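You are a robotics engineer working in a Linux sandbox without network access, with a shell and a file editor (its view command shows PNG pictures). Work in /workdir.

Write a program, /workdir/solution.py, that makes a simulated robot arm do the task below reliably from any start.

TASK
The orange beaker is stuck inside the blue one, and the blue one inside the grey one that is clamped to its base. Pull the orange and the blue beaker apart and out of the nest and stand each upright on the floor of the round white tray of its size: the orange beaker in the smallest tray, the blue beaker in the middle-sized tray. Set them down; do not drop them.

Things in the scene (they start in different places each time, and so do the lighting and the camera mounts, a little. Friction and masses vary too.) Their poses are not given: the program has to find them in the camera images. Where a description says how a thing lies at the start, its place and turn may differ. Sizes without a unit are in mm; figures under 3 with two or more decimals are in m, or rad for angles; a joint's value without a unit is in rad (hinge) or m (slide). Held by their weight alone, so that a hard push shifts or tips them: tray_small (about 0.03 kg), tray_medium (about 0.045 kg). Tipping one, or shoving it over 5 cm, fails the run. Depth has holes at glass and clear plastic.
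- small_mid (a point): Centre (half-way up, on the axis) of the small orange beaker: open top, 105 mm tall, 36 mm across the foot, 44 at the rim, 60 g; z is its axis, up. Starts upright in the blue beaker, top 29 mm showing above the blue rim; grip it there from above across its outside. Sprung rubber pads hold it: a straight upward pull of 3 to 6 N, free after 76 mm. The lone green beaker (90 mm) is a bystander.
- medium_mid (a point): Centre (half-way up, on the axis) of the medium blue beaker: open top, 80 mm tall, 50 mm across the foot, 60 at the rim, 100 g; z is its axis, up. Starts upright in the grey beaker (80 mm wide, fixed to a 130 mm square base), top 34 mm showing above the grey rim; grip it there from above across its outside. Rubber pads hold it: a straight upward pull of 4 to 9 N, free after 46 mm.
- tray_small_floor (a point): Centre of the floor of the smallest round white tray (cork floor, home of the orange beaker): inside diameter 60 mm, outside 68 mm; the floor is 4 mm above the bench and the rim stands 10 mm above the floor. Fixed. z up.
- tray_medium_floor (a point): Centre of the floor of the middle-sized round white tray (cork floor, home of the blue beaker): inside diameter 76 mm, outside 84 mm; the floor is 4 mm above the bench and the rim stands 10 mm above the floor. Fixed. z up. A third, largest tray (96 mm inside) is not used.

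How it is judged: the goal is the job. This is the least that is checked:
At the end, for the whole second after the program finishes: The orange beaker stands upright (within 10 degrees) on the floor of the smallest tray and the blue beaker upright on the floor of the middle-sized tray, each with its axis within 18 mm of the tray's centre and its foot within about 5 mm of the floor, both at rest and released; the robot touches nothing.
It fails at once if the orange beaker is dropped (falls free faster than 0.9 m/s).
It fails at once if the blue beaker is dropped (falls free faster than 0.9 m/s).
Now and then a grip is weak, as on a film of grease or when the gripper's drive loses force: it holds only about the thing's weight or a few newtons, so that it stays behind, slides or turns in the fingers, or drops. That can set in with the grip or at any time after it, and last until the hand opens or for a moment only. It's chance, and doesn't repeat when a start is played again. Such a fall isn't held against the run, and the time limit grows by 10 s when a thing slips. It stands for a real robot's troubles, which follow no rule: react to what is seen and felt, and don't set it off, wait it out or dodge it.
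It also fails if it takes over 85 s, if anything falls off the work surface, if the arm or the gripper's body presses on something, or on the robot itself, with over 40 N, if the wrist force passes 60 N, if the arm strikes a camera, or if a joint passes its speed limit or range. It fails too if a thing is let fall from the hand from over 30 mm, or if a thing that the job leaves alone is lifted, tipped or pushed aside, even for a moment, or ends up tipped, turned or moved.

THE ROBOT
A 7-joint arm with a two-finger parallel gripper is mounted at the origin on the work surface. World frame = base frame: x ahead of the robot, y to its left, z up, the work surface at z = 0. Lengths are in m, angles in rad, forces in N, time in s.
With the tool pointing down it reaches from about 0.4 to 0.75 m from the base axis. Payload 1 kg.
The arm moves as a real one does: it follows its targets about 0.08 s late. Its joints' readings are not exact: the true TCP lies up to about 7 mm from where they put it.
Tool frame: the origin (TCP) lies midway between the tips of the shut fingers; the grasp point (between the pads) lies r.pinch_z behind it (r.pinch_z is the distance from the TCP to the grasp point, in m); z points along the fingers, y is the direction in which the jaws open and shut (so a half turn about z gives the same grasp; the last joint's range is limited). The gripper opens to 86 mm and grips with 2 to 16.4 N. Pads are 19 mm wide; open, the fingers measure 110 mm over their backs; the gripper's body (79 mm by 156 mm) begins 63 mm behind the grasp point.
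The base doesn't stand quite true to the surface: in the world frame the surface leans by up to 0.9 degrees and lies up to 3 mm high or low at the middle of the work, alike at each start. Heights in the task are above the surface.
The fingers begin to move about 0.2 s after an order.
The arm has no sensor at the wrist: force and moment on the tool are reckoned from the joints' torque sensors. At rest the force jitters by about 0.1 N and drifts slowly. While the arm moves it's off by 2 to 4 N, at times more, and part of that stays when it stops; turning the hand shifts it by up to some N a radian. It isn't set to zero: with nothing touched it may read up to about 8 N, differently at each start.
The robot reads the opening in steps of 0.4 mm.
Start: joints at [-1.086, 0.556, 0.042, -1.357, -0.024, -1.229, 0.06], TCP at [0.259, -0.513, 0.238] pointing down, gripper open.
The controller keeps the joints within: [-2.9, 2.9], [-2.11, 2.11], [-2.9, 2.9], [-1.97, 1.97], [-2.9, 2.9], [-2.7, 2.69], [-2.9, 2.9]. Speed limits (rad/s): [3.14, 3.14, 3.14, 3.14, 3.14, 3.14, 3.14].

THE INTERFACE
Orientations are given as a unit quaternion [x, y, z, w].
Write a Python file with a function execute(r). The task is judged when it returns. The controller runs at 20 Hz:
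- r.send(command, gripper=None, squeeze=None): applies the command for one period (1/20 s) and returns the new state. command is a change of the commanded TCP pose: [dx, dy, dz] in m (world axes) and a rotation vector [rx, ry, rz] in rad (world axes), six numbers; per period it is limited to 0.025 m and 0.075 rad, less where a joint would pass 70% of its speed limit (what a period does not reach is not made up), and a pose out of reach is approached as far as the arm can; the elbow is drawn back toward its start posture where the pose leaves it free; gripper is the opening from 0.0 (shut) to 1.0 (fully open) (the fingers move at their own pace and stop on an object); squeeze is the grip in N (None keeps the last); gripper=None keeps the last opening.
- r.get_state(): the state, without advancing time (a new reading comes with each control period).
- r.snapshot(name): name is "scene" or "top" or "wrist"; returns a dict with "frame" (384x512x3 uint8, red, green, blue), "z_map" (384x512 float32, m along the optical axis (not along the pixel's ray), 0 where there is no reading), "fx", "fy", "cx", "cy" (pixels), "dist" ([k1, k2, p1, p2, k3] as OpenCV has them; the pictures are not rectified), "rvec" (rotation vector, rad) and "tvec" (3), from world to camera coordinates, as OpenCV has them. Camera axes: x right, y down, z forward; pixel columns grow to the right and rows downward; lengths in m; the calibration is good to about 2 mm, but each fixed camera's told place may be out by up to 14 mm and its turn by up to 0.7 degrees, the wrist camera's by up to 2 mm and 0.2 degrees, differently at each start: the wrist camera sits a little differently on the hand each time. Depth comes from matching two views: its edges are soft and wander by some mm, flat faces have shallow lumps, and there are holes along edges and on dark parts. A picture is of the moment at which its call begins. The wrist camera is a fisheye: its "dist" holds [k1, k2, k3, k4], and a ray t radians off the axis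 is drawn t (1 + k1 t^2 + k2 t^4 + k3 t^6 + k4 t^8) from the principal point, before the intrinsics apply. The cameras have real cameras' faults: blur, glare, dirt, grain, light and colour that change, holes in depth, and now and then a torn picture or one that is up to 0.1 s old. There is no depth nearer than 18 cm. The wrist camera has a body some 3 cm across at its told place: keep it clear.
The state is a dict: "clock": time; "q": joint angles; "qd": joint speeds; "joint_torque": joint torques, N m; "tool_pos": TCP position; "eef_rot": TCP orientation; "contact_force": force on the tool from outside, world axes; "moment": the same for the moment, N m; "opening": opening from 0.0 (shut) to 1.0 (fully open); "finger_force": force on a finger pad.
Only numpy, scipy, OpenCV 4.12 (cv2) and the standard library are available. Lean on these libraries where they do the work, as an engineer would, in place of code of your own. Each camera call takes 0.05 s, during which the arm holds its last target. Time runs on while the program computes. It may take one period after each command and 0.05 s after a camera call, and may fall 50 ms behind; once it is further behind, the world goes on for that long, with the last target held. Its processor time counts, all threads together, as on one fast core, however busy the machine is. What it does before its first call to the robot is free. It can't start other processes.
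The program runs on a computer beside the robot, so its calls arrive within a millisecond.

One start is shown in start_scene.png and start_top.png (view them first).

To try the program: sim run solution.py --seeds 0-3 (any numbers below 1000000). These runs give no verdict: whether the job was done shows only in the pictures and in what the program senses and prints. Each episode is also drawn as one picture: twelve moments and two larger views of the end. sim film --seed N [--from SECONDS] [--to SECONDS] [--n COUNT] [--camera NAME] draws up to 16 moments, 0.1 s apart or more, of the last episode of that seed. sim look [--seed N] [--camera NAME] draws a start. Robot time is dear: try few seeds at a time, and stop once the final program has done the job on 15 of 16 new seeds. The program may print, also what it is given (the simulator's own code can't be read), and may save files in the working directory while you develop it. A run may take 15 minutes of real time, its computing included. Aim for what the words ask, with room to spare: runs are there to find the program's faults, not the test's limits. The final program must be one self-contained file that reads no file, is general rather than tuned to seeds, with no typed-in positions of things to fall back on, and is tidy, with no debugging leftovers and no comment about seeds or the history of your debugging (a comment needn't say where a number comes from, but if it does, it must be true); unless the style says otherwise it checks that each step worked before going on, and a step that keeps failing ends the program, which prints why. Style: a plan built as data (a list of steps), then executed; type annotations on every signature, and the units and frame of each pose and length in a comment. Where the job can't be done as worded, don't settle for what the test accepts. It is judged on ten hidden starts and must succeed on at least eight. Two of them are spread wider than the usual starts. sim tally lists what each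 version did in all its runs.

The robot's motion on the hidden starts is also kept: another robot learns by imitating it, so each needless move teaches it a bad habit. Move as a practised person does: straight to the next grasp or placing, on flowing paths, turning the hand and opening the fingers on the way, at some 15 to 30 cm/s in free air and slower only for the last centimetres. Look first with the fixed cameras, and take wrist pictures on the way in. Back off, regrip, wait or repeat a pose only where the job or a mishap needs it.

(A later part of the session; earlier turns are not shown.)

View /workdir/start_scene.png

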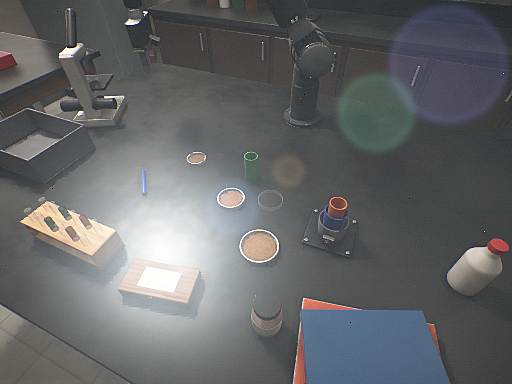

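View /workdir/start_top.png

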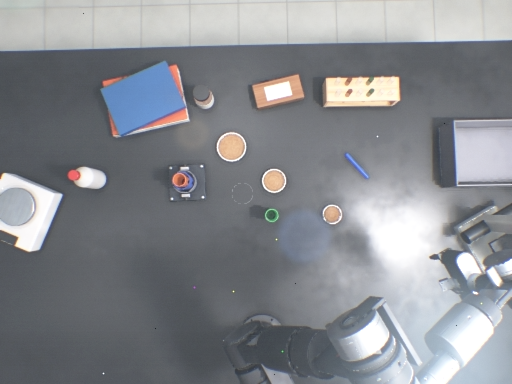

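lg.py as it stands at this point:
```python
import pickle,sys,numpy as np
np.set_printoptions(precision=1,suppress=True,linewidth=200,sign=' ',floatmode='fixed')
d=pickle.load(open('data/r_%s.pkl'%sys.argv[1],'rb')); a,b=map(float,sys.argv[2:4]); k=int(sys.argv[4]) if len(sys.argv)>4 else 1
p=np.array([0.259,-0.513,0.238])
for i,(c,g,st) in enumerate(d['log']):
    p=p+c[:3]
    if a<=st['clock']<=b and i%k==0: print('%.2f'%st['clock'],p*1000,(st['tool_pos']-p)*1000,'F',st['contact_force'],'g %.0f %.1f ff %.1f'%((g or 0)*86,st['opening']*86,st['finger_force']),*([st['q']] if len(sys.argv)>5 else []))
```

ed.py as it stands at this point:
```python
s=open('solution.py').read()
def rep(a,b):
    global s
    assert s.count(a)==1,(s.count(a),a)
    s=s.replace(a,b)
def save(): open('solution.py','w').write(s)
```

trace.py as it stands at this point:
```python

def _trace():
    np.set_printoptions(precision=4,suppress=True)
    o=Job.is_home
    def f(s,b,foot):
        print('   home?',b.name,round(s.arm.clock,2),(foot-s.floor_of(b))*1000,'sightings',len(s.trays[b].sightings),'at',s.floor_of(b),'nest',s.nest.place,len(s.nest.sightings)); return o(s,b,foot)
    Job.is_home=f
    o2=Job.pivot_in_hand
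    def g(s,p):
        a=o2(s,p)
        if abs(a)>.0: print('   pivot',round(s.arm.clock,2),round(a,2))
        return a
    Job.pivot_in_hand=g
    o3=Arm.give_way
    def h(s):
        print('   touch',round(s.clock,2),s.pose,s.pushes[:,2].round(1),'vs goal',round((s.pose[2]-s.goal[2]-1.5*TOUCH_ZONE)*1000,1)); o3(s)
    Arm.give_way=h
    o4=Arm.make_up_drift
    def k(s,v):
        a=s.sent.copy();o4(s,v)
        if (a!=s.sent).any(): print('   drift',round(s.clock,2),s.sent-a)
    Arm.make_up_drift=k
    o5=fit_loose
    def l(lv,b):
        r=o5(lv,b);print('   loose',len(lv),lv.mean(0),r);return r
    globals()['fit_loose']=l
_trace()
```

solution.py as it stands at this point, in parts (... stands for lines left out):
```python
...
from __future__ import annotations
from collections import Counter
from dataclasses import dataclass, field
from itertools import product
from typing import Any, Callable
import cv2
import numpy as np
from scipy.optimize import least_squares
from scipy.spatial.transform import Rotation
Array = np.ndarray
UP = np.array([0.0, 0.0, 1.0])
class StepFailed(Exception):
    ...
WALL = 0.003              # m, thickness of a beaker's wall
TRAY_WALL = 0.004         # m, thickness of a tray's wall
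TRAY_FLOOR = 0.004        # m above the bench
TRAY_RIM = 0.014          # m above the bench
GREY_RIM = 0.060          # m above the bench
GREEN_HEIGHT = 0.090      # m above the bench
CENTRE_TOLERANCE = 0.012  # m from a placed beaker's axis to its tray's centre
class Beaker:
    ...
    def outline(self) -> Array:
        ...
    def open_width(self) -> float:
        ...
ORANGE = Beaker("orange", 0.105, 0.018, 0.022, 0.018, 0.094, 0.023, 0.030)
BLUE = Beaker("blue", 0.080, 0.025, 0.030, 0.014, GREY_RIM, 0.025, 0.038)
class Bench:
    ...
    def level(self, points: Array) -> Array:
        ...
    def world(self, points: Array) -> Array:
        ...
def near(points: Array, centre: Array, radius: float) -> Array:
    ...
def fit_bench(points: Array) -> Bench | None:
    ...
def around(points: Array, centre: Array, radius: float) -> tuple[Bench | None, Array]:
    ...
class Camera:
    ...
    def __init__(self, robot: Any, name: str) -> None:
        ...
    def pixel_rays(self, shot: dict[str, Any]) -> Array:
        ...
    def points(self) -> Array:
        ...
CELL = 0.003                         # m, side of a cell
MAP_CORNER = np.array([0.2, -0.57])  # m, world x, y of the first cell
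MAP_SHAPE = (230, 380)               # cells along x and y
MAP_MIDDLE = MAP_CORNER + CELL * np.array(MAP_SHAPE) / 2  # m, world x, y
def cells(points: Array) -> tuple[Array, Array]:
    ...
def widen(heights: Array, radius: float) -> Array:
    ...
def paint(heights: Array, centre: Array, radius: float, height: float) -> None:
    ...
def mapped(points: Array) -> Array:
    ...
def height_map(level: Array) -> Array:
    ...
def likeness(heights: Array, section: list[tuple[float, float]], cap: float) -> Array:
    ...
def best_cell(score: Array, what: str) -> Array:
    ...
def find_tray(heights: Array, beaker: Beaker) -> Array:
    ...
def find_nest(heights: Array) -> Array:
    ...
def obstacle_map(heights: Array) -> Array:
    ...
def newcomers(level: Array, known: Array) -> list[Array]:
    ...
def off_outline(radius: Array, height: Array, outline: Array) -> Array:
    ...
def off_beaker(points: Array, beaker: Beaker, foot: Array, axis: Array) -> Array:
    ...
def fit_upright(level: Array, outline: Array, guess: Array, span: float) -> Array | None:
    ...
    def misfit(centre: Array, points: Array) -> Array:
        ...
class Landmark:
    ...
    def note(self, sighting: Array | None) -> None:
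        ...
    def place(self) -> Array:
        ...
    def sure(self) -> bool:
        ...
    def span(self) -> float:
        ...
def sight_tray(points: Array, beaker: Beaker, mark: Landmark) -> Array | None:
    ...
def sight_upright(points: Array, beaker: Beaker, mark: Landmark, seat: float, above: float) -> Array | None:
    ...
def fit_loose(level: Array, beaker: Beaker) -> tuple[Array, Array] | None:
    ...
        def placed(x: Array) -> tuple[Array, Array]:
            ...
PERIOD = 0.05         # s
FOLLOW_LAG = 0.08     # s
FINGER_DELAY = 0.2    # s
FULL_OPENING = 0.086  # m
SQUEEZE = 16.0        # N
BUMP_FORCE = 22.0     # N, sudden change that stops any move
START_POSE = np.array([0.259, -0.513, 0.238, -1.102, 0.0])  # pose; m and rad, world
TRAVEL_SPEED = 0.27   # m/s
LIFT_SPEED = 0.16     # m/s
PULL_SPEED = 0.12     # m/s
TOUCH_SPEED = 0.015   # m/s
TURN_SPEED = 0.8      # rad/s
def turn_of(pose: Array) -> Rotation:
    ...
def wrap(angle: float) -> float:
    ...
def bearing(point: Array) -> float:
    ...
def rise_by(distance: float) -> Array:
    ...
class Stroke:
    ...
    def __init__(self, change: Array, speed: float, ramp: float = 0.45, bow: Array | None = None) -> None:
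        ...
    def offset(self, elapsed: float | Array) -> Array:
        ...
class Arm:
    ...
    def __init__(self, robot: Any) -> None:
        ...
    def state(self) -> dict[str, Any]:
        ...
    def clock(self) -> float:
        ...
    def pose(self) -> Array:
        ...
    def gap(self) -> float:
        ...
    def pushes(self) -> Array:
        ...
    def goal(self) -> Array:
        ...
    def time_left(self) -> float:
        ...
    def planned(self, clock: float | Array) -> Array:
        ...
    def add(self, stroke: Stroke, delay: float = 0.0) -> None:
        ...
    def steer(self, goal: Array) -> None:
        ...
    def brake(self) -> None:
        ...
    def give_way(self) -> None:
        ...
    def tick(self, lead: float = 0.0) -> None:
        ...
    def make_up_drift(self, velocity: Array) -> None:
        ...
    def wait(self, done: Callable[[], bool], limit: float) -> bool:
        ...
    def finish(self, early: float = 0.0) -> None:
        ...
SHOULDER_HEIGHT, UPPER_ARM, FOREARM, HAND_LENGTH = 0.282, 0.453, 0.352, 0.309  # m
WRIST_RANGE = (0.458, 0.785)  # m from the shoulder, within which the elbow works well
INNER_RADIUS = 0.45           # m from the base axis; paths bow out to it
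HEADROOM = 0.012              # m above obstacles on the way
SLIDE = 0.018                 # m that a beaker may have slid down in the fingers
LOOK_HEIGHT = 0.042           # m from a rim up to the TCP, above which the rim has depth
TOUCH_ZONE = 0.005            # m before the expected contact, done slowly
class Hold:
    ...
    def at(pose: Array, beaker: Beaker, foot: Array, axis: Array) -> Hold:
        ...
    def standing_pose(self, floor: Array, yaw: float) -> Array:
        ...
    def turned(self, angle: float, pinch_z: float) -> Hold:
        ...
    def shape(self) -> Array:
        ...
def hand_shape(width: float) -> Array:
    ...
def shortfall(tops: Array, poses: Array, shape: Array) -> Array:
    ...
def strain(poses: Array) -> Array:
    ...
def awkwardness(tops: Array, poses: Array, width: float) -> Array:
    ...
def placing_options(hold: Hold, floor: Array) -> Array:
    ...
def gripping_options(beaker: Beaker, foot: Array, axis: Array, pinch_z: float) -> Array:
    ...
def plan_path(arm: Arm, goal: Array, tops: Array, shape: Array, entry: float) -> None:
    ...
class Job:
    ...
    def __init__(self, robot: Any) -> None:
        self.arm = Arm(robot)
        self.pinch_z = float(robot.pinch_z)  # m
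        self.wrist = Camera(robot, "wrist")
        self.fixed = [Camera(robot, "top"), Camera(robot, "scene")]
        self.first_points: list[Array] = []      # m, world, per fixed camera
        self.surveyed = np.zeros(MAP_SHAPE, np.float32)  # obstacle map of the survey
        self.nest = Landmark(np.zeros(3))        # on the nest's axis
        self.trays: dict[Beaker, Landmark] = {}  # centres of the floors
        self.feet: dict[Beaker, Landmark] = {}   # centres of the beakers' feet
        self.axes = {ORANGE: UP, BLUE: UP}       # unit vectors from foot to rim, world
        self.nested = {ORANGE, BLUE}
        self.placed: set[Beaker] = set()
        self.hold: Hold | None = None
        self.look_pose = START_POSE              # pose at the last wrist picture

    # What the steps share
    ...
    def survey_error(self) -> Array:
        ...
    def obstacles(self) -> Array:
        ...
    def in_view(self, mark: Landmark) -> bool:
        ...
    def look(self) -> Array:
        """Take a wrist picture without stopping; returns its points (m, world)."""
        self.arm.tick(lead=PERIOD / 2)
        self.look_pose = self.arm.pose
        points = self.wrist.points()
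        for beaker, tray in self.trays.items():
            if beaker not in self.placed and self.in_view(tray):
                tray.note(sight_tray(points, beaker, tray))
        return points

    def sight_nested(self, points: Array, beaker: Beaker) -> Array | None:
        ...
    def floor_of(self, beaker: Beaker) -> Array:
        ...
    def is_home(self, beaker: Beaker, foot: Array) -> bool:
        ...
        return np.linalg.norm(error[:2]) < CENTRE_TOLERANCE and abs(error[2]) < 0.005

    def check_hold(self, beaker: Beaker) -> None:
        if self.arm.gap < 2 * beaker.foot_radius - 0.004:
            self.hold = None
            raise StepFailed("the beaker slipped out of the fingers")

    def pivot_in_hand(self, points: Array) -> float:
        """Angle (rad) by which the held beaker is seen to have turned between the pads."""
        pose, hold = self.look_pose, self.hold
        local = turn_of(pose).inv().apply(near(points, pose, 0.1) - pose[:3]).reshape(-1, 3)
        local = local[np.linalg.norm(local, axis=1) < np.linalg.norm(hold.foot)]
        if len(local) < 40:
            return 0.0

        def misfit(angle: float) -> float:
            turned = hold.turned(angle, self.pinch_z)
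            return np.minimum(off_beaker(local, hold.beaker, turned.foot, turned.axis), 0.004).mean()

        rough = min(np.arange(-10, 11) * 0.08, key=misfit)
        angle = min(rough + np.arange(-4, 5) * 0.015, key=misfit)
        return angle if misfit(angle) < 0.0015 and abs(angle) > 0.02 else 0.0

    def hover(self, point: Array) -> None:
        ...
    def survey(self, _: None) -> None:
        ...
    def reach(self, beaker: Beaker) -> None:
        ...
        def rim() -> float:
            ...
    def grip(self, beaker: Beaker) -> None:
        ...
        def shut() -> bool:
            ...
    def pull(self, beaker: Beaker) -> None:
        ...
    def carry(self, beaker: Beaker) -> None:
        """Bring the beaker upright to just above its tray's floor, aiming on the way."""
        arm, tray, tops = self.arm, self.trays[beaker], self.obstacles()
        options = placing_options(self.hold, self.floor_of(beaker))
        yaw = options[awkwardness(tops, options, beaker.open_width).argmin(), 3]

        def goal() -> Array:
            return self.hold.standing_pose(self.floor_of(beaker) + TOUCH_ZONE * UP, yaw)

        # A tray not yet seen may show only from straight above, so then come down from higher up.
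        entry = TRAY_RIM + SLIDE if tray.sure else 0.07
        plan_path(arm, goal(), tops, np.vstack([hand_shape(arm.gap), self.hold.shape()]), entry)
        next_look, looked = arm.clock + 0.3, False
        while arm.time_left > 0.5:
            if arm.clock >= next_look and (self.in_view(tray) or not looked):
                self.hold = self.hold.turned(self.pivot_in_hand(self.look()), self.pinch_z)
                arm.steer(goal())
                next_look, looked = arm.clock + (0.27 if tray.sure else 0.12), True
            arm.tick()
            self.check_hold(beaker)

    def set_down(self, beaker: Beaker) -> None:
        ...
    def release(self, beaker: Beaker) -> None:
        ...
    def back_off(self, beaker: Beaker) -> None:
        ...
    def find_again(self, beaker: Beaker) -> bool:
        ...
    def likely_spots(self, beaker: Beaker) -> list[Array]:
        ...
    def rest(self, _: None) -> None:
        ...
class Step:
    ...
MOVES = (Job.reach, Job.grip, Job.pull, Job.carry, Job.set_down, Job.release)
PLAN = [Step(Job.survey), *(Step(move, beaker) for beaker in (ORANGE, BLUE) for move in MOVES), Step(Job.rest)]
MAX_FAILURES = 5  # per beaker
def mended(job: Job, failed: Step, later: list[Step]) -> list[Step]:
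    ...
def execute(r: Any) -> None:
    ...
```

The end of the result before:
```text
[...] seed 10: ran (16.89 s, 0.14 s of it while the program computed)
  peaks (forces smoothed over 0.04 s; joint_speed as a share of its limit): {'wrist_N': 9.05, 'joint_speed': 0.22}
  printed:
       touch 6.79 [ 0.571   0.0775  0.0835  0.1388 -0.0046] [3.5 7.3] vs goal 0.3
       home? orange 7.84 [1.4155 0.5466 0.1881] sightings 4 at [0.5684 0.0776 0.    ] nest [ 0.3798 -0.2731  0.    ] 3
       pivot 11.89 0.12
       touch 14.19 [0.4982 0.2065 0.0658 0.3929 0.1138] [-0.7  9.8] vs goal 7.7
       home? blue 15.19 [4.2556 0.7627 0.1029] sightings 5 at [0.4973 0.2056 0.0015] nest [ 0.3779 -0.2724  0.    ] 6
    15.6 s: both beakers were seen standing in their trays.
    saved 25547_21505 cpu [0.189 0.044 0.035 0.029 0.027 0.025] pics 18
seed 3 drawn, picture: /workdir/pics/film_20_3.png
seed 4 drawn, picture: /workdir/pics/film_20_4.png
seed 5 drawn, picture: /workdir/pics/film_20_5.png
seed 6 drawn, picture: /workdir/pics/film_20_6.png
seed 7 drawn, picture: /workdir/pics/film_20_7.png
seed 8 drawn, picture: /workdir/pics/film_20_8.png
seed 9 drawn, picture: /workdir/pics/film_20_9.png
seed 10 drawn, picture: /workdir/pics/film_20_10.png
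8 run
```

```bash
cd /workdir; python3 lg.py 25547_21505 9.7 14.7; cat > an2.py <<'E'
import pickle,sys,time
from solution import *
np.set_printoptions(precision=1,suppress=True,linewidth=200)
class Rb:
    def __init__(s,d): s.d=d
    def snapshot(s,n): return s.d
ims=[]
for tag in sys.argv[1:]:
  d=pickle.load(open(f'data/r_{tag}.pkl','rb'));print(tag);row=[]
  for n,st,s in d['pics'][2:]:
    gap=st['opening']*.086
    Rt=Rotation.from_quat(st['eef_rot'])
    if st['finger_force']>1:
        cam=Camera(Rb(s),'wrist');P=cam.points()
        b=ORANGE if gap<.05 else BLUE
        L=Rt.inv().apply(near(P,st['tool_pos'],.1)-st['tool_pos']);hang=b.height-b.grip_depth;L=L[np.linalg.norm(L,axis=1)<hang]
        h=Hold(b,np.array([0,0,hang]),-UP);an=np.arange(-.8,.8,.01)
        m=[np.minimum(off_beaker(L,b,k.foot,k.axis),.004).mean() for k in(h.turned(a,.0115) for a in an)]
        print('%.2f'%st['clock'],b.name,'pivot %.2f %.1f n%d'%(an[np.argmin(m)],min(m)*1000,len(L)),'cam',Rt.inv().apply(cam.place-st['tool_pos'])*1000,'gap',gap)
        row.append(cv2.resize(s['frame'][160:250,200:300,::-1],None,fx=2,fy=2))
  ims.append(np.hstack((row+[row[0]*0]*8)[:8]))
cv2.imwrite('v.png',np.vstack(ims))
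E
python3 an2.py 25547_21505 25509_17092 25538_20696
```

View /workdir/v.png

```text
9.74 [ 378.3 -272.3  145.9] [  5.0   1.5  19.7] F [ 0.5  0.9  3.6] g 84 84.0 ff 0.0
9.84 [ 377.9 -273.0  133.9] [-0.6 -0.9 14.1] F [-1.4  2.1  1.9] g 84 84.0 ff 0.0
9.89 [ 377.9 -272.9  125.9] [ 0.2 -3.2 17.1] F [-1.5  1.1  4.8] g 84 84.0 ff 0.0
9.94 [ 377.9 -272.8  117.9] [ 1.9 -4.3 16.3] F [ 2.2  0.1  3.4] g 84 84.0 ff 0.0
9.99 [ 377.9 -272.6  109.9] [-0.0 -2.9 14.5] F [-0.9  0.9  1.9] g 84 84.0 ff 0.0
10.04 [ 377.9 -272.5  101.8] [-0.3 -2.8 14.6] F [-0.6  1.7  1.8] g 84 84.0 ff 0.0
10.09 [ 377.9 -272.4   93.9] [ 0.8 -3.3 14.9] F [-0.3  1.1  2.5] g 84 84.0 ff 0.0
10.14 [ 377.9 -272.4   86.4] [ 0.8 -3.0 14.4] F [ 0.7  0.5  2.3] g 84 84.0 ff 0.0
10.19 [ 377.9 -272.4   79.7] [ 0.6 -2.9 13.2] F [ 0.4  1.0  2.4] g 84 84.0 ff 0.0
10.24 [ 377.9 -272.4   74.2] [ 0.5 -2.9 11.5] F [ 1.6  0.8  2.0] g 84 84.0 ff 0.0
10.29 [ 377.9 -272.4   70.0] [ 0.4 -2.8  9.5] F [ 0.4  1.7  2.7] g 84 84.0 ff 0.0
10.34 [ 377.9 -272.4   67.2] [ 0.4 -2.5  7.2] F [ 0.4  1.7  1.9] g 84 84.0 ff 0.0
10.39 [ 377.9 -272.4   65.7] [ 0.4 -1.9  4.9] F [-0.0  2.3  2.7] g 0 84.0 ff 0.0
10.44 [ 377.9 -272.4   65.0] [ 0.4 -1.4  3.0] F [-0.3  1.9  1.3] g 0 84.0 ff 0.0
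10.49 [ 377.9 -272.4   64.9] [ 0.4 -1.1  1.9] F [ 0.1  1.8  1.5] g 0 84.0 ff 0.0
10.54 [ 377.9 -272.4   64.9] [ 0.6 -1.2  1.6] F [-0.1  1.6  1.5] g 0 84.0 ff 0.0
10.59 [ 377.9 -272.4   64.9] [ 0.7 -1.1  1.6] F [ 0.0  1.8  1.6] g 0 80.0 ff 0.0
10.64 [ 377.9 -272.4   64.9] [ 0.8 -1.0  1.6] F [ 0.1  1.6  2.0] g 0 72.9 ff 0.0
10.69 [ 377.9 -272.4   64.9] [ 0.7 -0.8  1.4] F [-0.3  1.5  1.6] g 0 64.2 ff 0.0
10.74 [ 377.9 -272.4   64.9] [ 0.1 -1.8  1.6] F [ 0.1  0.2  2.1] g 0 59.6 ff 16.0
10.79 [ 377.9 -272.4   64.9] [ 0.2 -1.9  1.5] F [ 0.1 -0.3  5.0] g 0 59.6 ff 15.9
10.84 [ 377.9 -272.4   64.9] [ 0.1 -1.8  1.5] F [ 0.0 -0.5  4.7] g 0 59.6 ff 15.9
10.89 [ 377.9 -272.4   65.2] [ 0.2 -1.9  1.2] F [ 0.0  0.2  6.9] g 0 59.6 ff 15.9
10.94 [ 377.9 -272.4   66.0] [ 0.2 -1.8  0.4] F [-0.7 -0.5  6.0] g 0 59.6 ff 15.9
10.99 [ 377.9 -272.4   67.3] [ 0.2 -1.9 -1.0] F [-0.2  0.2  6.9] g 0 59.6 ff 15.9
11.04 [ 377.9 -272.4   69.5] [ 0.1 -1.8 -3.1] F [-0.2 -1.4  4.6] g 0 59.6 ff 15.9
11.09 [ 377.9 -272.4   72.5] [-0.2 -1.6 -6.0] F [ 1.4 -2.4  2.4] g 0 59.6 ff 16.0
11.14 [ 377.9 -272.4   76.3] [-1.3 -0.3 -9.1] F [ 3.0 -2.0 -1.2] g 0 59.6 ff 16.0
11.19 [ 377.9 -272.4   81.0] [ -3.8   2.4 -11.2] F [ 1.1 -1.5 -2.9] g 0 59.6 ff 16.0
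11.24 [ 377.9 -272.4   86.2] [ -3.5   2.9 -11.7] F [-0.6 -1.9 -2.5] g 0 59.6 ff 16.0
11.29 [ 377.9 -272.4   91.9] [ -2.7   2.8 -11.4] F [-1.1 -2.5 -0.9] g 0 59.6 ff 16.0
11.34 [ 377.9 -272.4   97.9] [ -2.4   2.8 -10.9] F [-0.5 -1.2 -2.0] g 0 59.6 ff 16.0
11.39 [ 377.9 -272.4  103.9] [ -2.1   2.3 -10.0] F [-0.6 -0.8 -2.0] g 0 59.6 ff 16.0
11.44 [ 377.9 -272.4  109.9] [-1.6  2.2 -9.2] F [-0.3 -0.2 -0.3] g 0 59.9 ff 13.6
11.49 [ 377.9 -272.4  115.9] [-0.4  2.6 -8.5] F [ 0.6 -0.3 -0.0] g 0 60.3 ff 16.1
11.54 [ 377.9 -272.4  121.8] [ 0.8  3.0 -7.9] F [ 0.8  1.5  0.0] g 0 60.3 ff 16.0
11.59 [ 377.9 -272.4  128.1] [ 1.2  2.8 -7.8] F [ 1.1  0.9  0.3] g 0 60.3 ff 16.0
11.64 [ 377.9 -272.3  134.9] [ 0.8  2.4 -8.5] F [ 0.2  1.8  1.4] g 0 60.3 ff 16.0
11.69 [ 378.1 -271.7  142.4] [ 0.2  2.0 -9.5] F [ 0.5  0.7  0.1] g 0 60.3 ff 16.0
11.74 [ 378.6 -270.1  150.2] [ -0.4   0.8 -10.3] F [ 0.6  0.6  0.1] g 0 60.3 ff 16.0
11.79 [ 379.6 -267.1  157.9] [ -1.0  -1.3 -10.1] F [ 0.2  0.9 -0.1] g 0 60.3 ff 16.0
11.84 [ 382.1 -259.3  167.6] [ -2.8  -7.0 -11.9] F [-0.4 -0.7  1.3] g 0 60.3 ff 16.0
11.94 [ 385.9 -247.5  173.7] [-1.9 -9.1 -3.2] F [ 1.2  2.7  2.1] g 0 60.3 ff 16.0
11.99 [ 389.0 -237.6  175.7] [ -4.5 -16.3  -2.6] F [ 2.8 -2.4 -0.6] g 0 60.3 ff 16.0
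12.04 [ 392.5 -226.2  176.5] [ -9.2 -18.0   0.3] F [-2.2  0.2  1.0] g 0 60.3 ff 16.0
12.09 [ 396.1 -214.0  176.6] [ -7.3 -18.4   2.8] F [ 0.8 -0.3  2.6] g 0 60.3 ff 16.0
12.14 [ 399.9 -201.1  176.6] [ -6.3 -17.9   2.9] F [-0.0  1.3 -0.3] g 0 60.3 ff 16.0
12.19 [ 403.8 -188.2  176.6] [ -7.2 -18.1   4.2] F [-1.3  0.3  1.6] g 0 60.3 ff 16.0
12.24 [ 407.7 -175.2  176.6] [ -5.9 -19.6   4.9] F [ 0.5 -0.8  1.9] g 0 60.3 ff 16.0
12.29 [ 411.7 -162.2  176.6] [ -4.8 -20.0   4.3] F [ 1.0 -0.9  0.3] g 0 60.3 ff 16.0
12.34 [ 415.6 -149.1  176.6] [ -5.2 -19.2   4.1] F [ 0.8  0.8  1.0] g 0 60.3 ff 16.0
12.39 [ 419.5 -136.1  176.6] [ -3.1 -19.9   4.0] F [ 1.0 -0.2  2.7] g 0 60.3 ff 16.0
12.44 [ 423.3 -123.0  176.6] [ -2.3 -20.0   3.3] F [ 1.9 -0.1  1.1] g 0 60.3 ff 16.0
12.49 [ 427.1 -110.0  176.6] [ -3.7 -19.4   2.9] F [-0.5  0.5  1.0] g 0 60.3 ff 16.0
12.54 [430.8 -96.9 176.6] [ -3.4 -19.4   2.9] F [ 0.3  0.8  1.3] g 0 60.3 ff 16.0
12.59 [434.4 -83.9 176.6] [ -3.1 -19.4   3.0] F [ 1.6 -0.0  1.3] g 0 60.3 ff 16.0
12.64 [437.9 -70.8 176.6] [ -3.0 -19.4   3.0] F [ 0.5 -0.6  0.5] g 0 60.3 ff 16.0
12.69 [441.4 -57.7 176.6] [ -2.7 -19.4   2.9] F [ 2.0 -0.0  1.2] g 0 60.3 ff 16.0
12.74 [444.8 -44.6 176.6] [ -3.0 -19.4   2.5] F [ 1.1  0.4  2.6] g 0 60.3 ff 16.0
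12.79 [448.1 -31.5 176.6] [ -4.0 -19.2   1.9] F [ 1.5 -0.3  0.7] g 0 60.3 ff 16.0
12.84 [451.4 -18.4 176.6] [ -5.3 -19.1   1.8] F [ 0.1 -1.1  1.5] g 0 60.3 ff 16.0
12.89 [454.5  -5.3 176.6] [ -5.6 -19.3   2.5] F [ 0.6  0.5  1.1] g 0 60.3 ff 16.0
12.94 [ 457.6    7.8  176.6] [ -4.8 -19.4   3.7] F [ 1.6  0.2  0.6] g 0 60.3 ff 16.0
12.99 [ 460.6   20.9  176.6] [ -4.3 -19.5   4.7] F [ 0.5 -0.5  1.7] g 0 60.3 ff 16.0
13.04 [ 463.6   34.0  176.6] [ -4.0 -19.5   4.9] F [ 0.6 -0.1  0.6] g 0 60.3 ff 16.0
13.09 [ 467.8   53.7  176.6] [ -5.6 -26.2   4.9] F [ 0.7  0.1  1.6] g 0 60.3 ff 16.0
13.19 [ 472.0   73.4  176.0] [ -2.8 -15.4   5.0] F [ 2.8  4.0  1.2] g 0 60.3 ff 16.0
13.24 [ 474.7   86.5  174.5] [ -5.1 -22.0   6.6] F [-0.6 -2.7  2.8] g 0 60.3 ff 16.0
13.29 [ 477.3   99.7  171.9] [ -3.2 -24.2   7.8] F [ 1.6 -2.8  0.5] g 0 60.3 ff 16.0
13.34 [ 479.9  112.8  167.9] [ -2.5 -20.5   9.5] F [ 2.0 -0.0  1.2] g 0 60.3 ff 16.0
13.39 [ 482.4  126.0  162.5] [ -3.2 -18.0  11.6] F [ 1.0  0.8  1.6] g 0 60.3 ff 16.0
13.44 [ 484.9  139.1  156.0] [ -3.6 -18.9  13.4] F [ 1.2  0.2  2.4] g 0 60.3 ff 16.0
13.49 [ 488.5  158.3  144.6] [ -4.5 -26.7  18.5] F [ 1.8 -0.8  2.8] g 0 60.3 ff 16.0
13.59 [ 491.6  175.4  132.6] [ -3.6 -13.5  13.4] F [ 2.7  4.1 -1.7] g 0 60.3 ff 16.0
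13.64 [ 493.3  184.9  124.5] [ -5.8 -17.1  16.6] F [-2.5 -3.6  3.7] g 0 60.3 ff 16.0
13.69 [ 494.7  192.7  116.2] [  0.2 -14.9  16.0] F [ 4.9 -0.5  2.3] g 0 60.3 ff 16.0
13.74 [ 495.7  198.7  107.9] [ -0.6 -10.3  14.1] F [ 2.8 -0.3  0.2] g 0 60.3 ff 16.0
13.79 [ 496.4  202.8   99.8] [-3.0 -6.4 13.7] F [ 0.8  0.1  2.2] g 0 60.3 ff 16.0
13.84 [ 496.9  205.4   91.8] [-1.7 -3.2 13.4] F [ 2.4  0.0  1.4] g 0 60.3 ff 16.0
13.89 [ 497.1  206.6   84.3] [-0.7 -2.1 13.0] F [ 2.9  0.6  1.3] g 0 60.3 ff 16.0
13.94 [ 497.2  207.0   77.7] [-0.1 -0.4 11.8] F [ 2.0 -1.4  1.8] g 0 60.3 ff 16.0
13.99 [ 497.2  207.1   72.2] [  1.4   2.7  10.0] F [ 1.9 -0.4  1.5] g 0 60.3 ff 16.0
14.04 [ 497.2  207.1   68.1] [ 2.1  4.1  8.3] F [ 2.5  0.7  1.7] g 0 60.3 ff 16.0
14.09 [ 497.2  207.1   65.1] [ 2.0  2.9  6.4] F [ 2.1  1.1  0.8] g 0 60.3 ff 16.0
14.14 [ 497.2  207.1   63.1] [ 1.7  0.8  4.5] F [ 2.1 -0.5  0.9] g 0 60.3 ff 16.0
14.19 [ 497.2  207.1   61.8] [ 1.0 -0.6  4.0] F [-1.7  0.5 11.3] g 0 60.3 ff 16.0
14.24 [ 498.2  206.5   65.8] [ 2.0  0.2  0.2] F [ 1.7 -0.5  7.9] g 84 60.3 ff 16.0
14.29 [ 498.2  206.5   65.8] [ 1.4 -0.1  0.0] F [ 0.0  1.1  7.9] g 84 60.3 ff 16.0
14.34 [ 498.2  206.5   65.8] [ 0.6 -0.6 -0.1] F [-0.2  2.2  8.3] g 84 60.3 ff 16.0
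14.39 [ 498.2  206.5   65.8] [ 0.8 -0.5 -0.0] F [ 0.9  1.9  6.0] g 84 60.3 ff 16.0
14.44 [ 498.2  206.5   65.8] [-0.4 -1.1 -0.7] F [ 0.7  0.5  1.9] g 84 64.2 ff 0.1
14.49 [ 498.2  206.5   65.9] [-1.3 -1.6 -1.3] F [ 0.9 -0.2  1.4] g 84 71.4 ff 0.0
14.54 [ 498.2  206.5   66.4] [-0.8 -1.9 -0.9] F [ 1.2 -0.8  2.2] g 84 79.0 ff 0.0
14.59 [ 498.2  206.5   67.9] [ 0.3 -1.3 -1.5] F [ 2.0 -0.1  2.1] g 84 82.2 ff 0.0
14.64 [ 498.2  206.5   70.5] [-0.2 -0.9 -4.0] F [ 1.6  0.6  1.7] g 84 83.3 ff 0.0
14.69 [ 498.2  206.5   74.5] [-1.4 -1.1 -7.3] F [ 1.2  0.8  1.8] g 84 83.6 ff 0.0
25547_21505
3.94 orange pivot 0.00 0.7 n123 cam [  70.6   13.9 -143.6] gap 0.04378821603927987
4.94 orange pivot -0.01 0.7 n116 cam [  70.6   13.9 -143.6] gap 0.04378821603927987
5.19 orange pivot 0.00 0.7 n118 cam [  70.6   13.9 -143.6] gap 0.04378821603927987
5.59 orange pivot 0.00 0.7 n122 cam [  70.6   13.9 -143.6] gap 0.04378821603927987
11.84 blue pivot 0.09 0.6 n180 cam [  71.2   16.1 -136.9] gap 0.06029852700490997
13.09 blue pivot 0.08 0.4 n212 cam [  70.5   13.9 -143.6] gap 0.06029852700490997
13.49 blue pivot 0.08 0.6 n170 cam [  70.6   13.9 -143.6] gap 0.06029852700490997
25509_17092
5.75 orange pivot 0.01 0.8 n113 cam [  70.6   13.9 -143.6] gap 0.042352536824877246
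6.75 orange pivot 0.01 0.8 n111 cam [  70.6   13.9 -143.6] gap 0.042352536824877246
7.00 orange pivot -0.05 0.7 n84 cam [  70.5   13.9 -143.6] gap 0.042352536824877246
12.60 blue pivot 0.12 0.9 n165 cam [  70.5   13.9 -143.6] gap 0.05814500818330605
13.80 blue pivot 0.13 0.9 n126 cam [  70.6   13.9 -143.6] gap 0.05814500818330605
14.20 blue pivot 0.13 0.8 n134 cam [  70.5   13.9 -143.6] gap 0.05814500818330605
25538_20696
5.17 orange pivot 0.03 0.9 n128 cam [  70.6   14.2 -141.7] gap 0.04307037643207856
6.33 orange pivot 0.02 0.8 n140 cam [  70.6   13.9 -143.6] gap 0.04307037643207856
6.58 orange pivot 0.02 0.7 n131 cam [  70.6   13.9 -143.6] gap 0.04307037643207856
6.97 orange pivot 0.03 1.0 n130 cam [  70.6   13.9 -143.6] gap 0.04307037643207856
13.22 blue pivot 0.13 0.9 n223 cam [  70.6   13.9 -143.6] gap 0.05886284779050736
14.18 blue pivot 0.10 0.9 n205 cam [  70.5   13.9 -143.6] gap 0.05886284779050736
14.43 blue pivot 0.11 0.9 n232 cam [  70.6   13.9 -143.6] gap 0.05886284779050736
```

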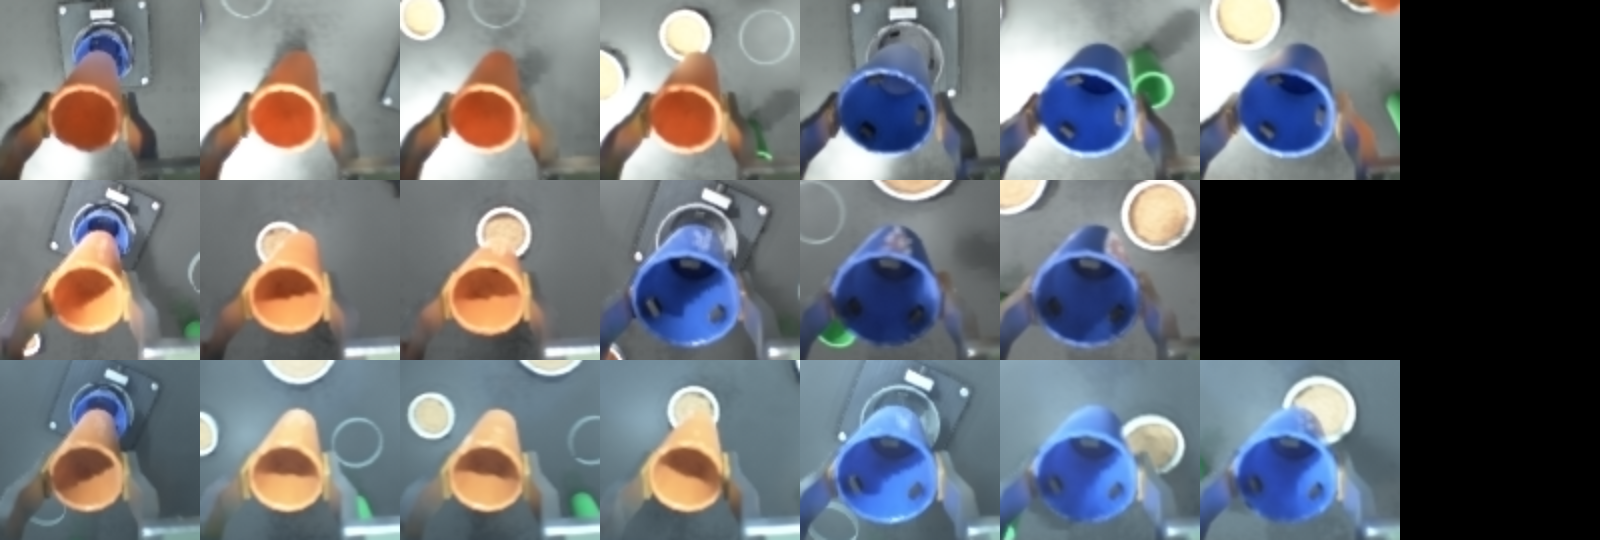

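```bash
cd /workdir; cat > e2.py <<'E'
from ed import *
rep('''        self.look_pose = self.arm.pose
        points = self.wrist.points()
''','''        self.look_pose = self.arm.pose
        points = self.wrist.points()
        self.mounts.append(turn_of(self.look_pose).inv().apply(self.wrist.place - self.look_pose[:3]))
''')
rep('''# pose at the last wrist picture
''','''# pose at the last wrist picture
        self.mounts: list[Array] = []            # m, tool: the wrist camera in each picture
''')
rep('''    def pivot_in_hand(self, points: Array) -> float:
        """Angle (rad) by which the held beaker is seen to have turned between the pads."""
        pose, hold = self.look_pose, self.hold
''','''    def pivot_in_hand(self, points: Array, hold: Hold) -> float | None:
        """Angle (rad) by which the beaker is seen to have turned between the pads from this hold."""
        pose = self.look_pose
''')
rep('''        if len(local) < 40:
            return 0.0
''','''        stale = np.linalg.norm(self.mounts[-1] - np.median(self.mounts, axis=0)) > 0.0025
        if stale or len(local) < 40:
            return None
''')
rep("misfit(angle) < 0.0015 and abs(angle) > 0.02 else 0.0","misfit(angle) < 0.0015 else None")
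rep('''        next_look, looked = arm.clock + 0.3, False
''','''        next_look, gripped, pivots = arm.clock + 0.3, self.hold, []
''')
rep('''(self.in_view(tray) or not looked):
                self.hold = self.hold.turned(self.pivot_in_hand(self.look()), self.pinch_z)
                arm.steer(goal())
                next_look, looked = arm.clock + (0.27 if tray.sure else 0.12), True
''','''(self.in_view(tray) or not pivots):
                pivot = self.pivot_in_hand(self.look(), gripped)
                if pivot is not None:
                    pivots.append(pivot)
                    self.hold = gripped.turned(np.median(pivots[-3:]), self.pinch_z)
                arm.steer(goal())
                next_look = arm.clock + (0.12 if self.in_view(tray) and not tray.sure else 0.27)
''')
save()
E
python3 e2.py; python3 - <<'E'
s=open('/workdir/trace.py').read()
s=s.replace("def g(s,p):","def g(s,p,hh):").replace("a=o2(s,p)","a=o2(s,p,hh)").replace("if abs(a)>.0: print('   pivot',round(s.arm.clock,2),round(a,2))","print('   pivot',round(s.arm.clock,2),a if a is None else round(a,2),end='')")
open('/workdir/trace.py','w').write(s)
E
cat > injA.py <<'E'

def _inject(s,c,g,q):
    st=s.r.get_state()
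    if g==0 and getattr(s,'g',1)!=0: s.n=getattr(s,'n',0)+1
    s.g=g
    return c,g,(2.0 if g==0 and s.n in(1,3) else q)
E
cat > injB.py <<'E'

def _inject(s,c,g,q):
    st=s.r.get_state()
    if g==0 and getattr(s,'g',1)!=0: s.n=getattr(s,'n',0)+1; s.p=st['tool_pos'].copy(); s.k=0
    s.g=g
    if g==0 and s.n in WHICH and np.linalg.norm((st['tool_pos']-s.p)[:2])>DIST and s.k<3:
        s.k+=1; return c,min(1,st['opening']+.08),q
    return c,g,q
E
cat solution.py harness.py trace.py injA.py > devA.py; (cat solution.py harness.py trace.py injB.py; echo "WHICH=(1,3);DIST=.12") > devB.py; sim run devA.py --seeds 11; sim run devB.py --seeds 12,13
```

```text
seed 11: ran (17.5 s, 0.1 s of it while the program computed)
  peaks (forces smoothed over 0.04 s; joint_speed as a share of its limit): {'wrist_N': 7.95, 'joint_speed': 0.19}
  printed:
       pivot 4.6 0.02   pivot 5.3 0.02   pivot 5.55 0.04   pivot 5.95 -0.03   touch 7.05 [0.5866 0.1251 0.0821 0.2247 0.0133] [3.5 4.4] vs goal 0.1
       home? orange 8.15 [5.2988 1.7228 0.0149] sightings 4 at [0.5855 0.1247 0.0004] nest [ 0.5389 -0.1714  0.    ] 4
       pivot 11.85 0.1   pivot 13.1 0.1   pivot 13.35 0.1   pivot 13.75 0.08   touch 14.7 [0.4283 0.2949 0.0594 0.6255 0.0945] [3.9 6.9] vs goal 1.7
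       home? blue 15.8 [-0.2293  0.0452  0.2444] sightings 4 at [0.4283 0.2943 0.0024] nest [ 0.5387 -0.1711  0.    ] 7
    16.2 s: both beakers were seen standing in their trays.
    saved 25637_30252 cpu [0.273 0.056 0.039 0.032 0.029 0.026] pics 19
seed 11 drawn, picture: /workdir/pics/film_21_11.png
1 run
seed 12: ran (31.49 s, 1.14 s of it while the program computed)
  peaks (forces smoothed over 0.04 s; joint_speed as a share of its limit): {'wrist_N': 9.89, 'joint_speed': 0.73}
  printed:
       pivot 4.62 -0.03   pivot 5.02 -0.03   pivot 5.42 -0.035.8 s: set_down (orange) failed: the beaker slipped out of the fingers
       loose 722 [ 0.7153 -0.0265  0.0423] (array([ 0.6608, -0.0304,  0.0324]), array([ 0.9901,  0.0939, -0.1046]))
       loose 595 [ 0.7081 -0.0264  0.0423] (array([ 0.6606, -0.0302,  0.0333]), array([ 0.9879,  0.0944, -0.1234]))
       drift 8.54 [-0.0012  0.0011  0.007   0.0004 -0.026 ]
       drift 8.64 [ 0.      0.      0.     -0.0008 -0.0187]
       drift 8.74 [-0.0023  0.0005  0.0079  0.      0.    ]
       drift 8.79 [ 0.      0.      0.     -0.0007 -0.016 ]
       drift 8.84 [-0.0016  0.      0.0063  0.      0.    ]
       drift 8.89 [ 0.      0.      0.     -0.0012 -0.0158]
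       drift 8.99 [-0.0018  0.0001  0.007   0.      0.    ]
       drift 9.14 [ 0.      0.      0.      0.0003 -0.0179]
       drift 9.29 [-0.0009  0.0003  0.0042  0.      0.    ]
       drift 9.39 [-0.0009  0.0003  0.0041  0.0021 -0.0157]
       drift 9.49 [-0.0008  0.0004  0.0035  0.      0.    ]
       drift 9.74 [ 0.      0.      0.      0.0017 -0.0174]
       drift 9.79 [-0.0013  0.      0.0037  0.      0.    ]
       drift 10.54 [-0.0039  0.0019  0.0042  0.      0.    ]
       pivot 10.64 None   pivot 11.04 None   drift 11.29 [-0.0025 -0.0012  0.0025  0.      0.    ]
       pivot 11.44 None   pivot 11.84 None   pivot 12.24 None   drift 12.44 [0.     0.     0.     0.0343 0.0213]
       pivot 12.64 None   drift 12.74 [ 0.0013  0.0033 -0.0025  0.031   0.0267]
       drift 12.89 [0.     0.     0.     0.0313 0.0228]
       pivot 13.04 None   drift 13.14 [0.     0.     0.     0.0246 0.0133]
       drift 13.29 [0.     0.     0.     0.023  0.0119]
       drift 13.39 [0.     0.     0.     0.0216 0.0101]
       drift 13.44 [ 0.0017  0.0029 -0.0043  0.      0.    ]
       drift 13.49 [0.     0.     0.     0.0183 0.0085]
       drift 13.59 [0.     0.     0.     0.0157 0.0065]
       touch 13.64 [ 0.6321 -0.0224  0.055  -0.8695 -1.3056] [3.  4.3] vs goal 4.1
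       drift 13.99 [0.     0.     0.     0.0173 0.0038]
       drift 14.19 [0.     0.     0.     0.0173 0.003 ]
       drift 14.29 [0.     0.     0.     0.0154 0.002 ]
    15.1 s: release (orange) failed: the beaker is not seen standing in its tray
       drift 15.29 [0.     0.     0.     0.015  0.0018]
       drift 16.04 [ 0.0006  0.0001 -0.0031  0.      0.    ]
       drift 17.19 [-0.0014 -0.0021 -0.0019  0.      0.    ]
       loose 342 [ 0.6231 -0.0228  0.0791] (array([ 0.6299, -0.0213,  0.0123]), array([-0.0078,  0.0035,  1.    ]))
       loose 356 [ 0.6241 -0.022   0.08  ] (array([ 0.63  , -0.0217,  0.01  ]), array([-0.0044,  0.0091,  0.9999]))
       home? orange 18.82 [0.3498 5.3548 5.8631] sightings 9 at [ 0.6298 -0.0271  0.0016] nest [ 0.5233 -0.1625  0.    ] 4
       pivot 21.07 None   touch 21.57 [ 0.6337 -0.0262  0.09   -0.0382  0.0012] [8.6 9.1] vs goal 6.7
       home? orange 22.57 [ 4.3584  0.2814 -0.0772] sightings 11 at [ 0.6287 -0.0266  0.0016] nest [ 0.5233 -0.1625  0.    ] 4
       pivot 25.77 None   pivot 26.18 None   pivot 26.57 None   pivot 26.98 0.1   pivot 27.23 0.06   pivot 27.62 0.1   touch 28.68 [0.4746 0.3308 0.0638 0.6236 0.0944] [4.2 6.1] vs goal 1.8
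       home? blue 29.68 [1.2317 5.5667 0.2502] sightings 4 at [0.4705 0.3276 0.0039] nest [ 0.5212 -0.1617  0.    ] 6
    30.1 s: both beakers were seen standing in their trays.
    saved 25720_31948 cpu [0.37  0.336 0.304 0.275 0.222 0.053] pics 40
seed 13: ran (33.68 s, 4.43 s of it while the program computed)
  peaks (forces smoothed over 0.04 s; joint_speed as a share of its limit): {'wrist_N': 23.68, 'joint_speed': 0.72}
  printed:
       pivot 5.99 0.0   pivot 6.69 0.02   pivot 6.94 0.027.2 s: carry (orange) failed: the beaker slipped out of the fingers
       loose 818 [0.9104 0.3193 0.0517] None
       loose 292 [0.5487 0.0793 0.0383] (array([0.5554, 0.1129, 0.0205]), array([-0.3389, -0.9293,  0.1468]))
       loose 830 [0.9108 0.3215 0.052 ] None
       loose 103 [0.832  0.0821 0.028 ] (array([0.7977, 0.074 , 0.0255]), array([ 0.9917, -0.0878, -0.0942]))
       loose 840 [0.9109 0.3218 0.0523] None
       loose 106 [0.828  0.0797 0.0278] (array([0.7975, 0.0712, 0.0268]), array([ 0.9945, -0.0973, -0.0398]))
       loose 836 [0.9111 0.3216 0.052 ] None
       loose 103 [0.8307 0.0824 0.028 ] (array([0.7933, 0.0732, 0.0221]), array([ 0.9952, -0.0539, -0.0811]))
       loose 845 [0.9112 0.3221 0.0521] None
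       loose 109 [0.8268 0.0793 0.028 ] (array([0.7933, 0.0708, 0.0281]), array([ 0.9906, -0.0623, -0.1216]))
       loose 829 [0.9107 0.3218 0.0523] None
       loose 110 [0.8286 0.0801 0.0281] (array([0.7975, 0.071 , 0.0273]), array([ 0.9917, -0.0904, -0.0909]))
       loose 840 [0.9109 0.3216 0.0521] None
       loose 105 [0.8305 0.0821 0.028 ] (array([0.7971, 0.073 , 0.021 ]), array([ 0.9962, -0.0766, -0.0404]))
       loose 836 [0.9107 0.3215 0.0522] None
       loose 111 [0.8275 0.0806 0.0281] (array([0.7935, 0.0718, 0.0247]), array([ 0.9945, -0.1048, -0.0078]))
       loose 824 [0.9108 0.3217 0.0521] None
       loose 105 [0.8311 0.082  0.0281] (array([0.7939, 0.0715, 0.0254]), array([ 0.9952, -0.097 ,  0.0094]))
       drift 12.07 [-0.0084  0.0082  0.0003  0.03   -0.0182]
       drift 12.17 [-0.0106  0.008  -0.0001  0.0301 -0.0178]
       drift 12.27 [-0.0149  0.0099 -0.0001  0.038  -0.0203]
       drift 12.42 [-0.0193  0.0118  0.001   0.0457 -0.0236]
       drift 12.67 [-0.0124  0.006   0.0017  0.0247 -0.0144]
       drift 12.82 [-0.0123  0.0058  0.0022  0.0243 -0.0145]
       drift 13.07 [-0.012   0.0054  0.0022  0.0232 -0.0141]
       drift 13.12 [-0.0119  0.0053  0.0024  0.0233 -0.0143]
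       drift 13.17 [-0.0115  0.0049  0.0029  0.0222 -0.015 ]
       drift 13.22 [-0.0114  0.0046  0.003   0.      0.    ]
       drift 13.42 [-0.0111  0.0019  0.0019  0.0323 -0.0259]
       drift 13.57 [-0.0114  0.0029  0.0024  0.0162 -0.0142]
       drift 13.62 [-0.0114  0.0022  0.0024  0.      0.    ]
       drift 13.67 [-0.0112  0.0013  0.0023  0.0252 -0.0247]
       drift 13.82 [-0.0113  0.0013  0.0026  0.0114 -0.014 ]
       drift 13.87 [-0.0113  0.0006  0.0024  0.      0.    ]
    13.9 s: grip (orange) failed: the fingers shut to 0 mm, which is not the beaker's width
       drift 13.92 [-0.0112 -0.0002  0.0023  0.0172 -0.0243]
       drift 14.07 [-0.0112  0.0005  0.0027  0.0085 -0.014 ]
       drift 14.12 [-0.0113 -0.      0.0025  0.      0.    ]
       drift 14.17 [-0.0112 -0.0007  0.0023  0.0127 -0.0241]
       drift 14.27 [-0.0114 -0.0005  0.0022  0.      0.    ]
       drift 14.37 [-0.011  -0.0012  0.0024  0.0096 -0.0247]
       drift 14.62 [-0.0114 -0.0013  0.0023  0.      0.    ]
       drift 14.67 [-0.0115 -0.0012  0.0024  0.0075 -0.0259]
       drift 14.72 [-0.0114 -0.0012  0.0022  0.      0.    ]
       drift 14.82 [-0.0117 -0.0008  0.0018  0.0078 -0.0276]
       drift 14.97 [-0.012  -0.0015  0.0014  0.0029 -0.0155]
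       drift 15.02 [-0.0121 -0.0015  0.0014  0.      0.    ]
       drift 15.12 [-0.0121 -0.0017  0.0012  0.0057 -0.0294]
       drift 15.32 [-0.0126 -0.002   0.0013  0.0027 -0.0166]
       drift 15.42 [-0.0125 -0.0022  0.0015  0.      0.    ]
       drift 15.62 [-0.0125 -0.0021  0.0018  0.004  -0.0309]
       drift 15.77 [-0.0126 -0.0013  0.0017  0.0026 -0.0175]
       drift 15.97 [-0.0114 -0.0016  0.0014  0.      0.    ]
       drift 16.22 [-0.0097 -0.0018  0.0012  0.0017 -0.028 ]
       drift 16.37 [-0.0086 -0.0019  0.0009  0.      0.    ]
       drift 16.47 [-0.0082 -0.0015  0.001   0.0013 -0.0223]
       drift 16.52 [-0.0079 -0.0013  0.0009  0.      0.    ]
       drift 16.67 [-0.0115 -0.002   0.0014  0.0022 -0.0265]
       drift 17.07 [-0.0084 -0.0006 -0.0008  0.      0.    ]
       drift 17.42 [-0.0052  0.0011 -0.0024  0.0137  0.0117]
       loose 773 [0.5242 0.0443 0.0352] (array([0.5414, 0.0932, 0.018 ]), array([-0.3554, -0.9342,  0.0317]))
       loose 740 [0.5245 0.0466 0.0354] (array([0.5413, 0.0934, 0.0183]), array([-0.3559, -0.9342,  0.0252]))
       drift 17.9 [-0.0043  0.001  -0.0024  0.      0.    ]
       drift 17.95 [0.     0.     0.     0.0101 0.0154]
       drift 18.1 [-0.0033  0.0007 -0.0021  0.      0.    ]
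       drift 18.25 [-0.0027  0.0014 -0.0019  0.      0.    ]
       drift 18.55 [-0.0028  0.0014 -0.0019  0.      0.    ]
       drift 19.5 [0.     0.     0.     0.0264 0.0169]
       drift 19.95 [0.     0.     0.     0.0092 0.0156]
       touch 20.65 [ 0.5112  0.0261  0.0166  1.2329 -0.7734] [21.5 22.2] vs goal -3.0
    20.6 s: grip (orange) failed: the hand bumped into something (23 N)
       touch 20.9 [ 0.5082  0.0259  0.0148  1.2084 -0.7575] [-17.2 -24. ] vs goal -167.7
    20.9 s: back_off (orange) failed: the hand bumped into something (24 N)
       drift 22.05 [-0.0052  0.0017 -0.0014  0.      0.    ]
       loose 324 [0.5149 0.0684 0.0348] (array([0.5398, 0.107 , 0.0175]), array([-0.409 , -0.9113,  0.0477]))
       loose 349 [0.5141 0.0663 0.0352] (array([0.5387, 0.1078, 0.0209]), array([-0.4333, -0.9012,  0.0119]))
       loose 357 [0.5139 0.0654 0.0352] (array([0.5387, 0.1035, 0.0183]), array([-0.4255, -0.9046,  0.0267]))
       loose 362 [0.5141 0.0653 0.0353] (array([0.4899, 0.0134, 0.0259]), array([ 0.4796,  0.8726, -0.0927]))
       loose 350 [0.5145 0.0662 0.0351] (array([0.5387, 0.1034, 0.018 ]), array([-0.4164, -0.9082,  0.0429]))
       loose 368 [0.5138 0.0647 0.0352] (array([0.5388, 0.1042, 0.0184]), array([-0.4149, -0.9091,  0.0378]))
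       pivot 26.68 None   pivot 26.93 None   pivot 27.33 None   pivot 27.73 None   pivot 28.13 None   pivot 28.53 None   pivot 28.93 None   pivot 29.33 None   drift 29.48 [-0.0034 -0.0004 -0.0025  0.      0.    ]
       drift 29.63 [-0.0032 -0.0016 -0.0024  0.0318 -0.014 ]
       pivot 29.73 None   drift 29.93 [-0.0032 -0.0017 -0.0025  0.0297 -0.0139]
       pivot 30.13 None   drift 30.23 [-0.0022 -0.0024 -0.0022  0.0227 -0.0112]
       drift 30.38 [ 0.      0.      0.      0.0169 -0.0074]
       drift 30.53 [ 0.      0.      0.      0.0141 -0.0062]
       drift 30.93 [ 0.      0.      0.      0.0146 -0.0041]
       touch 31.03 [ 0.683   0.1843  0.0719 -1.2201  1.0393] [3. 6.] vs goal 1.3
       drift 31.18 [-0.0018 -0.0025  0.0003  0.      0.    ]
    32.4 s: release (orange) failed: the beaker is not seen standing in its tray
    Giving up: the step keeps failing.
    saved 25721_31949 cpu [0.594 0.479 0.45  0.407 0.397 0.394] pics 44
seed 12 drawn, picture: /workdir/pics/film_23_12.png
seed 13 drawn, picture: /workdir/pics/film_23_13.png
2 run
```

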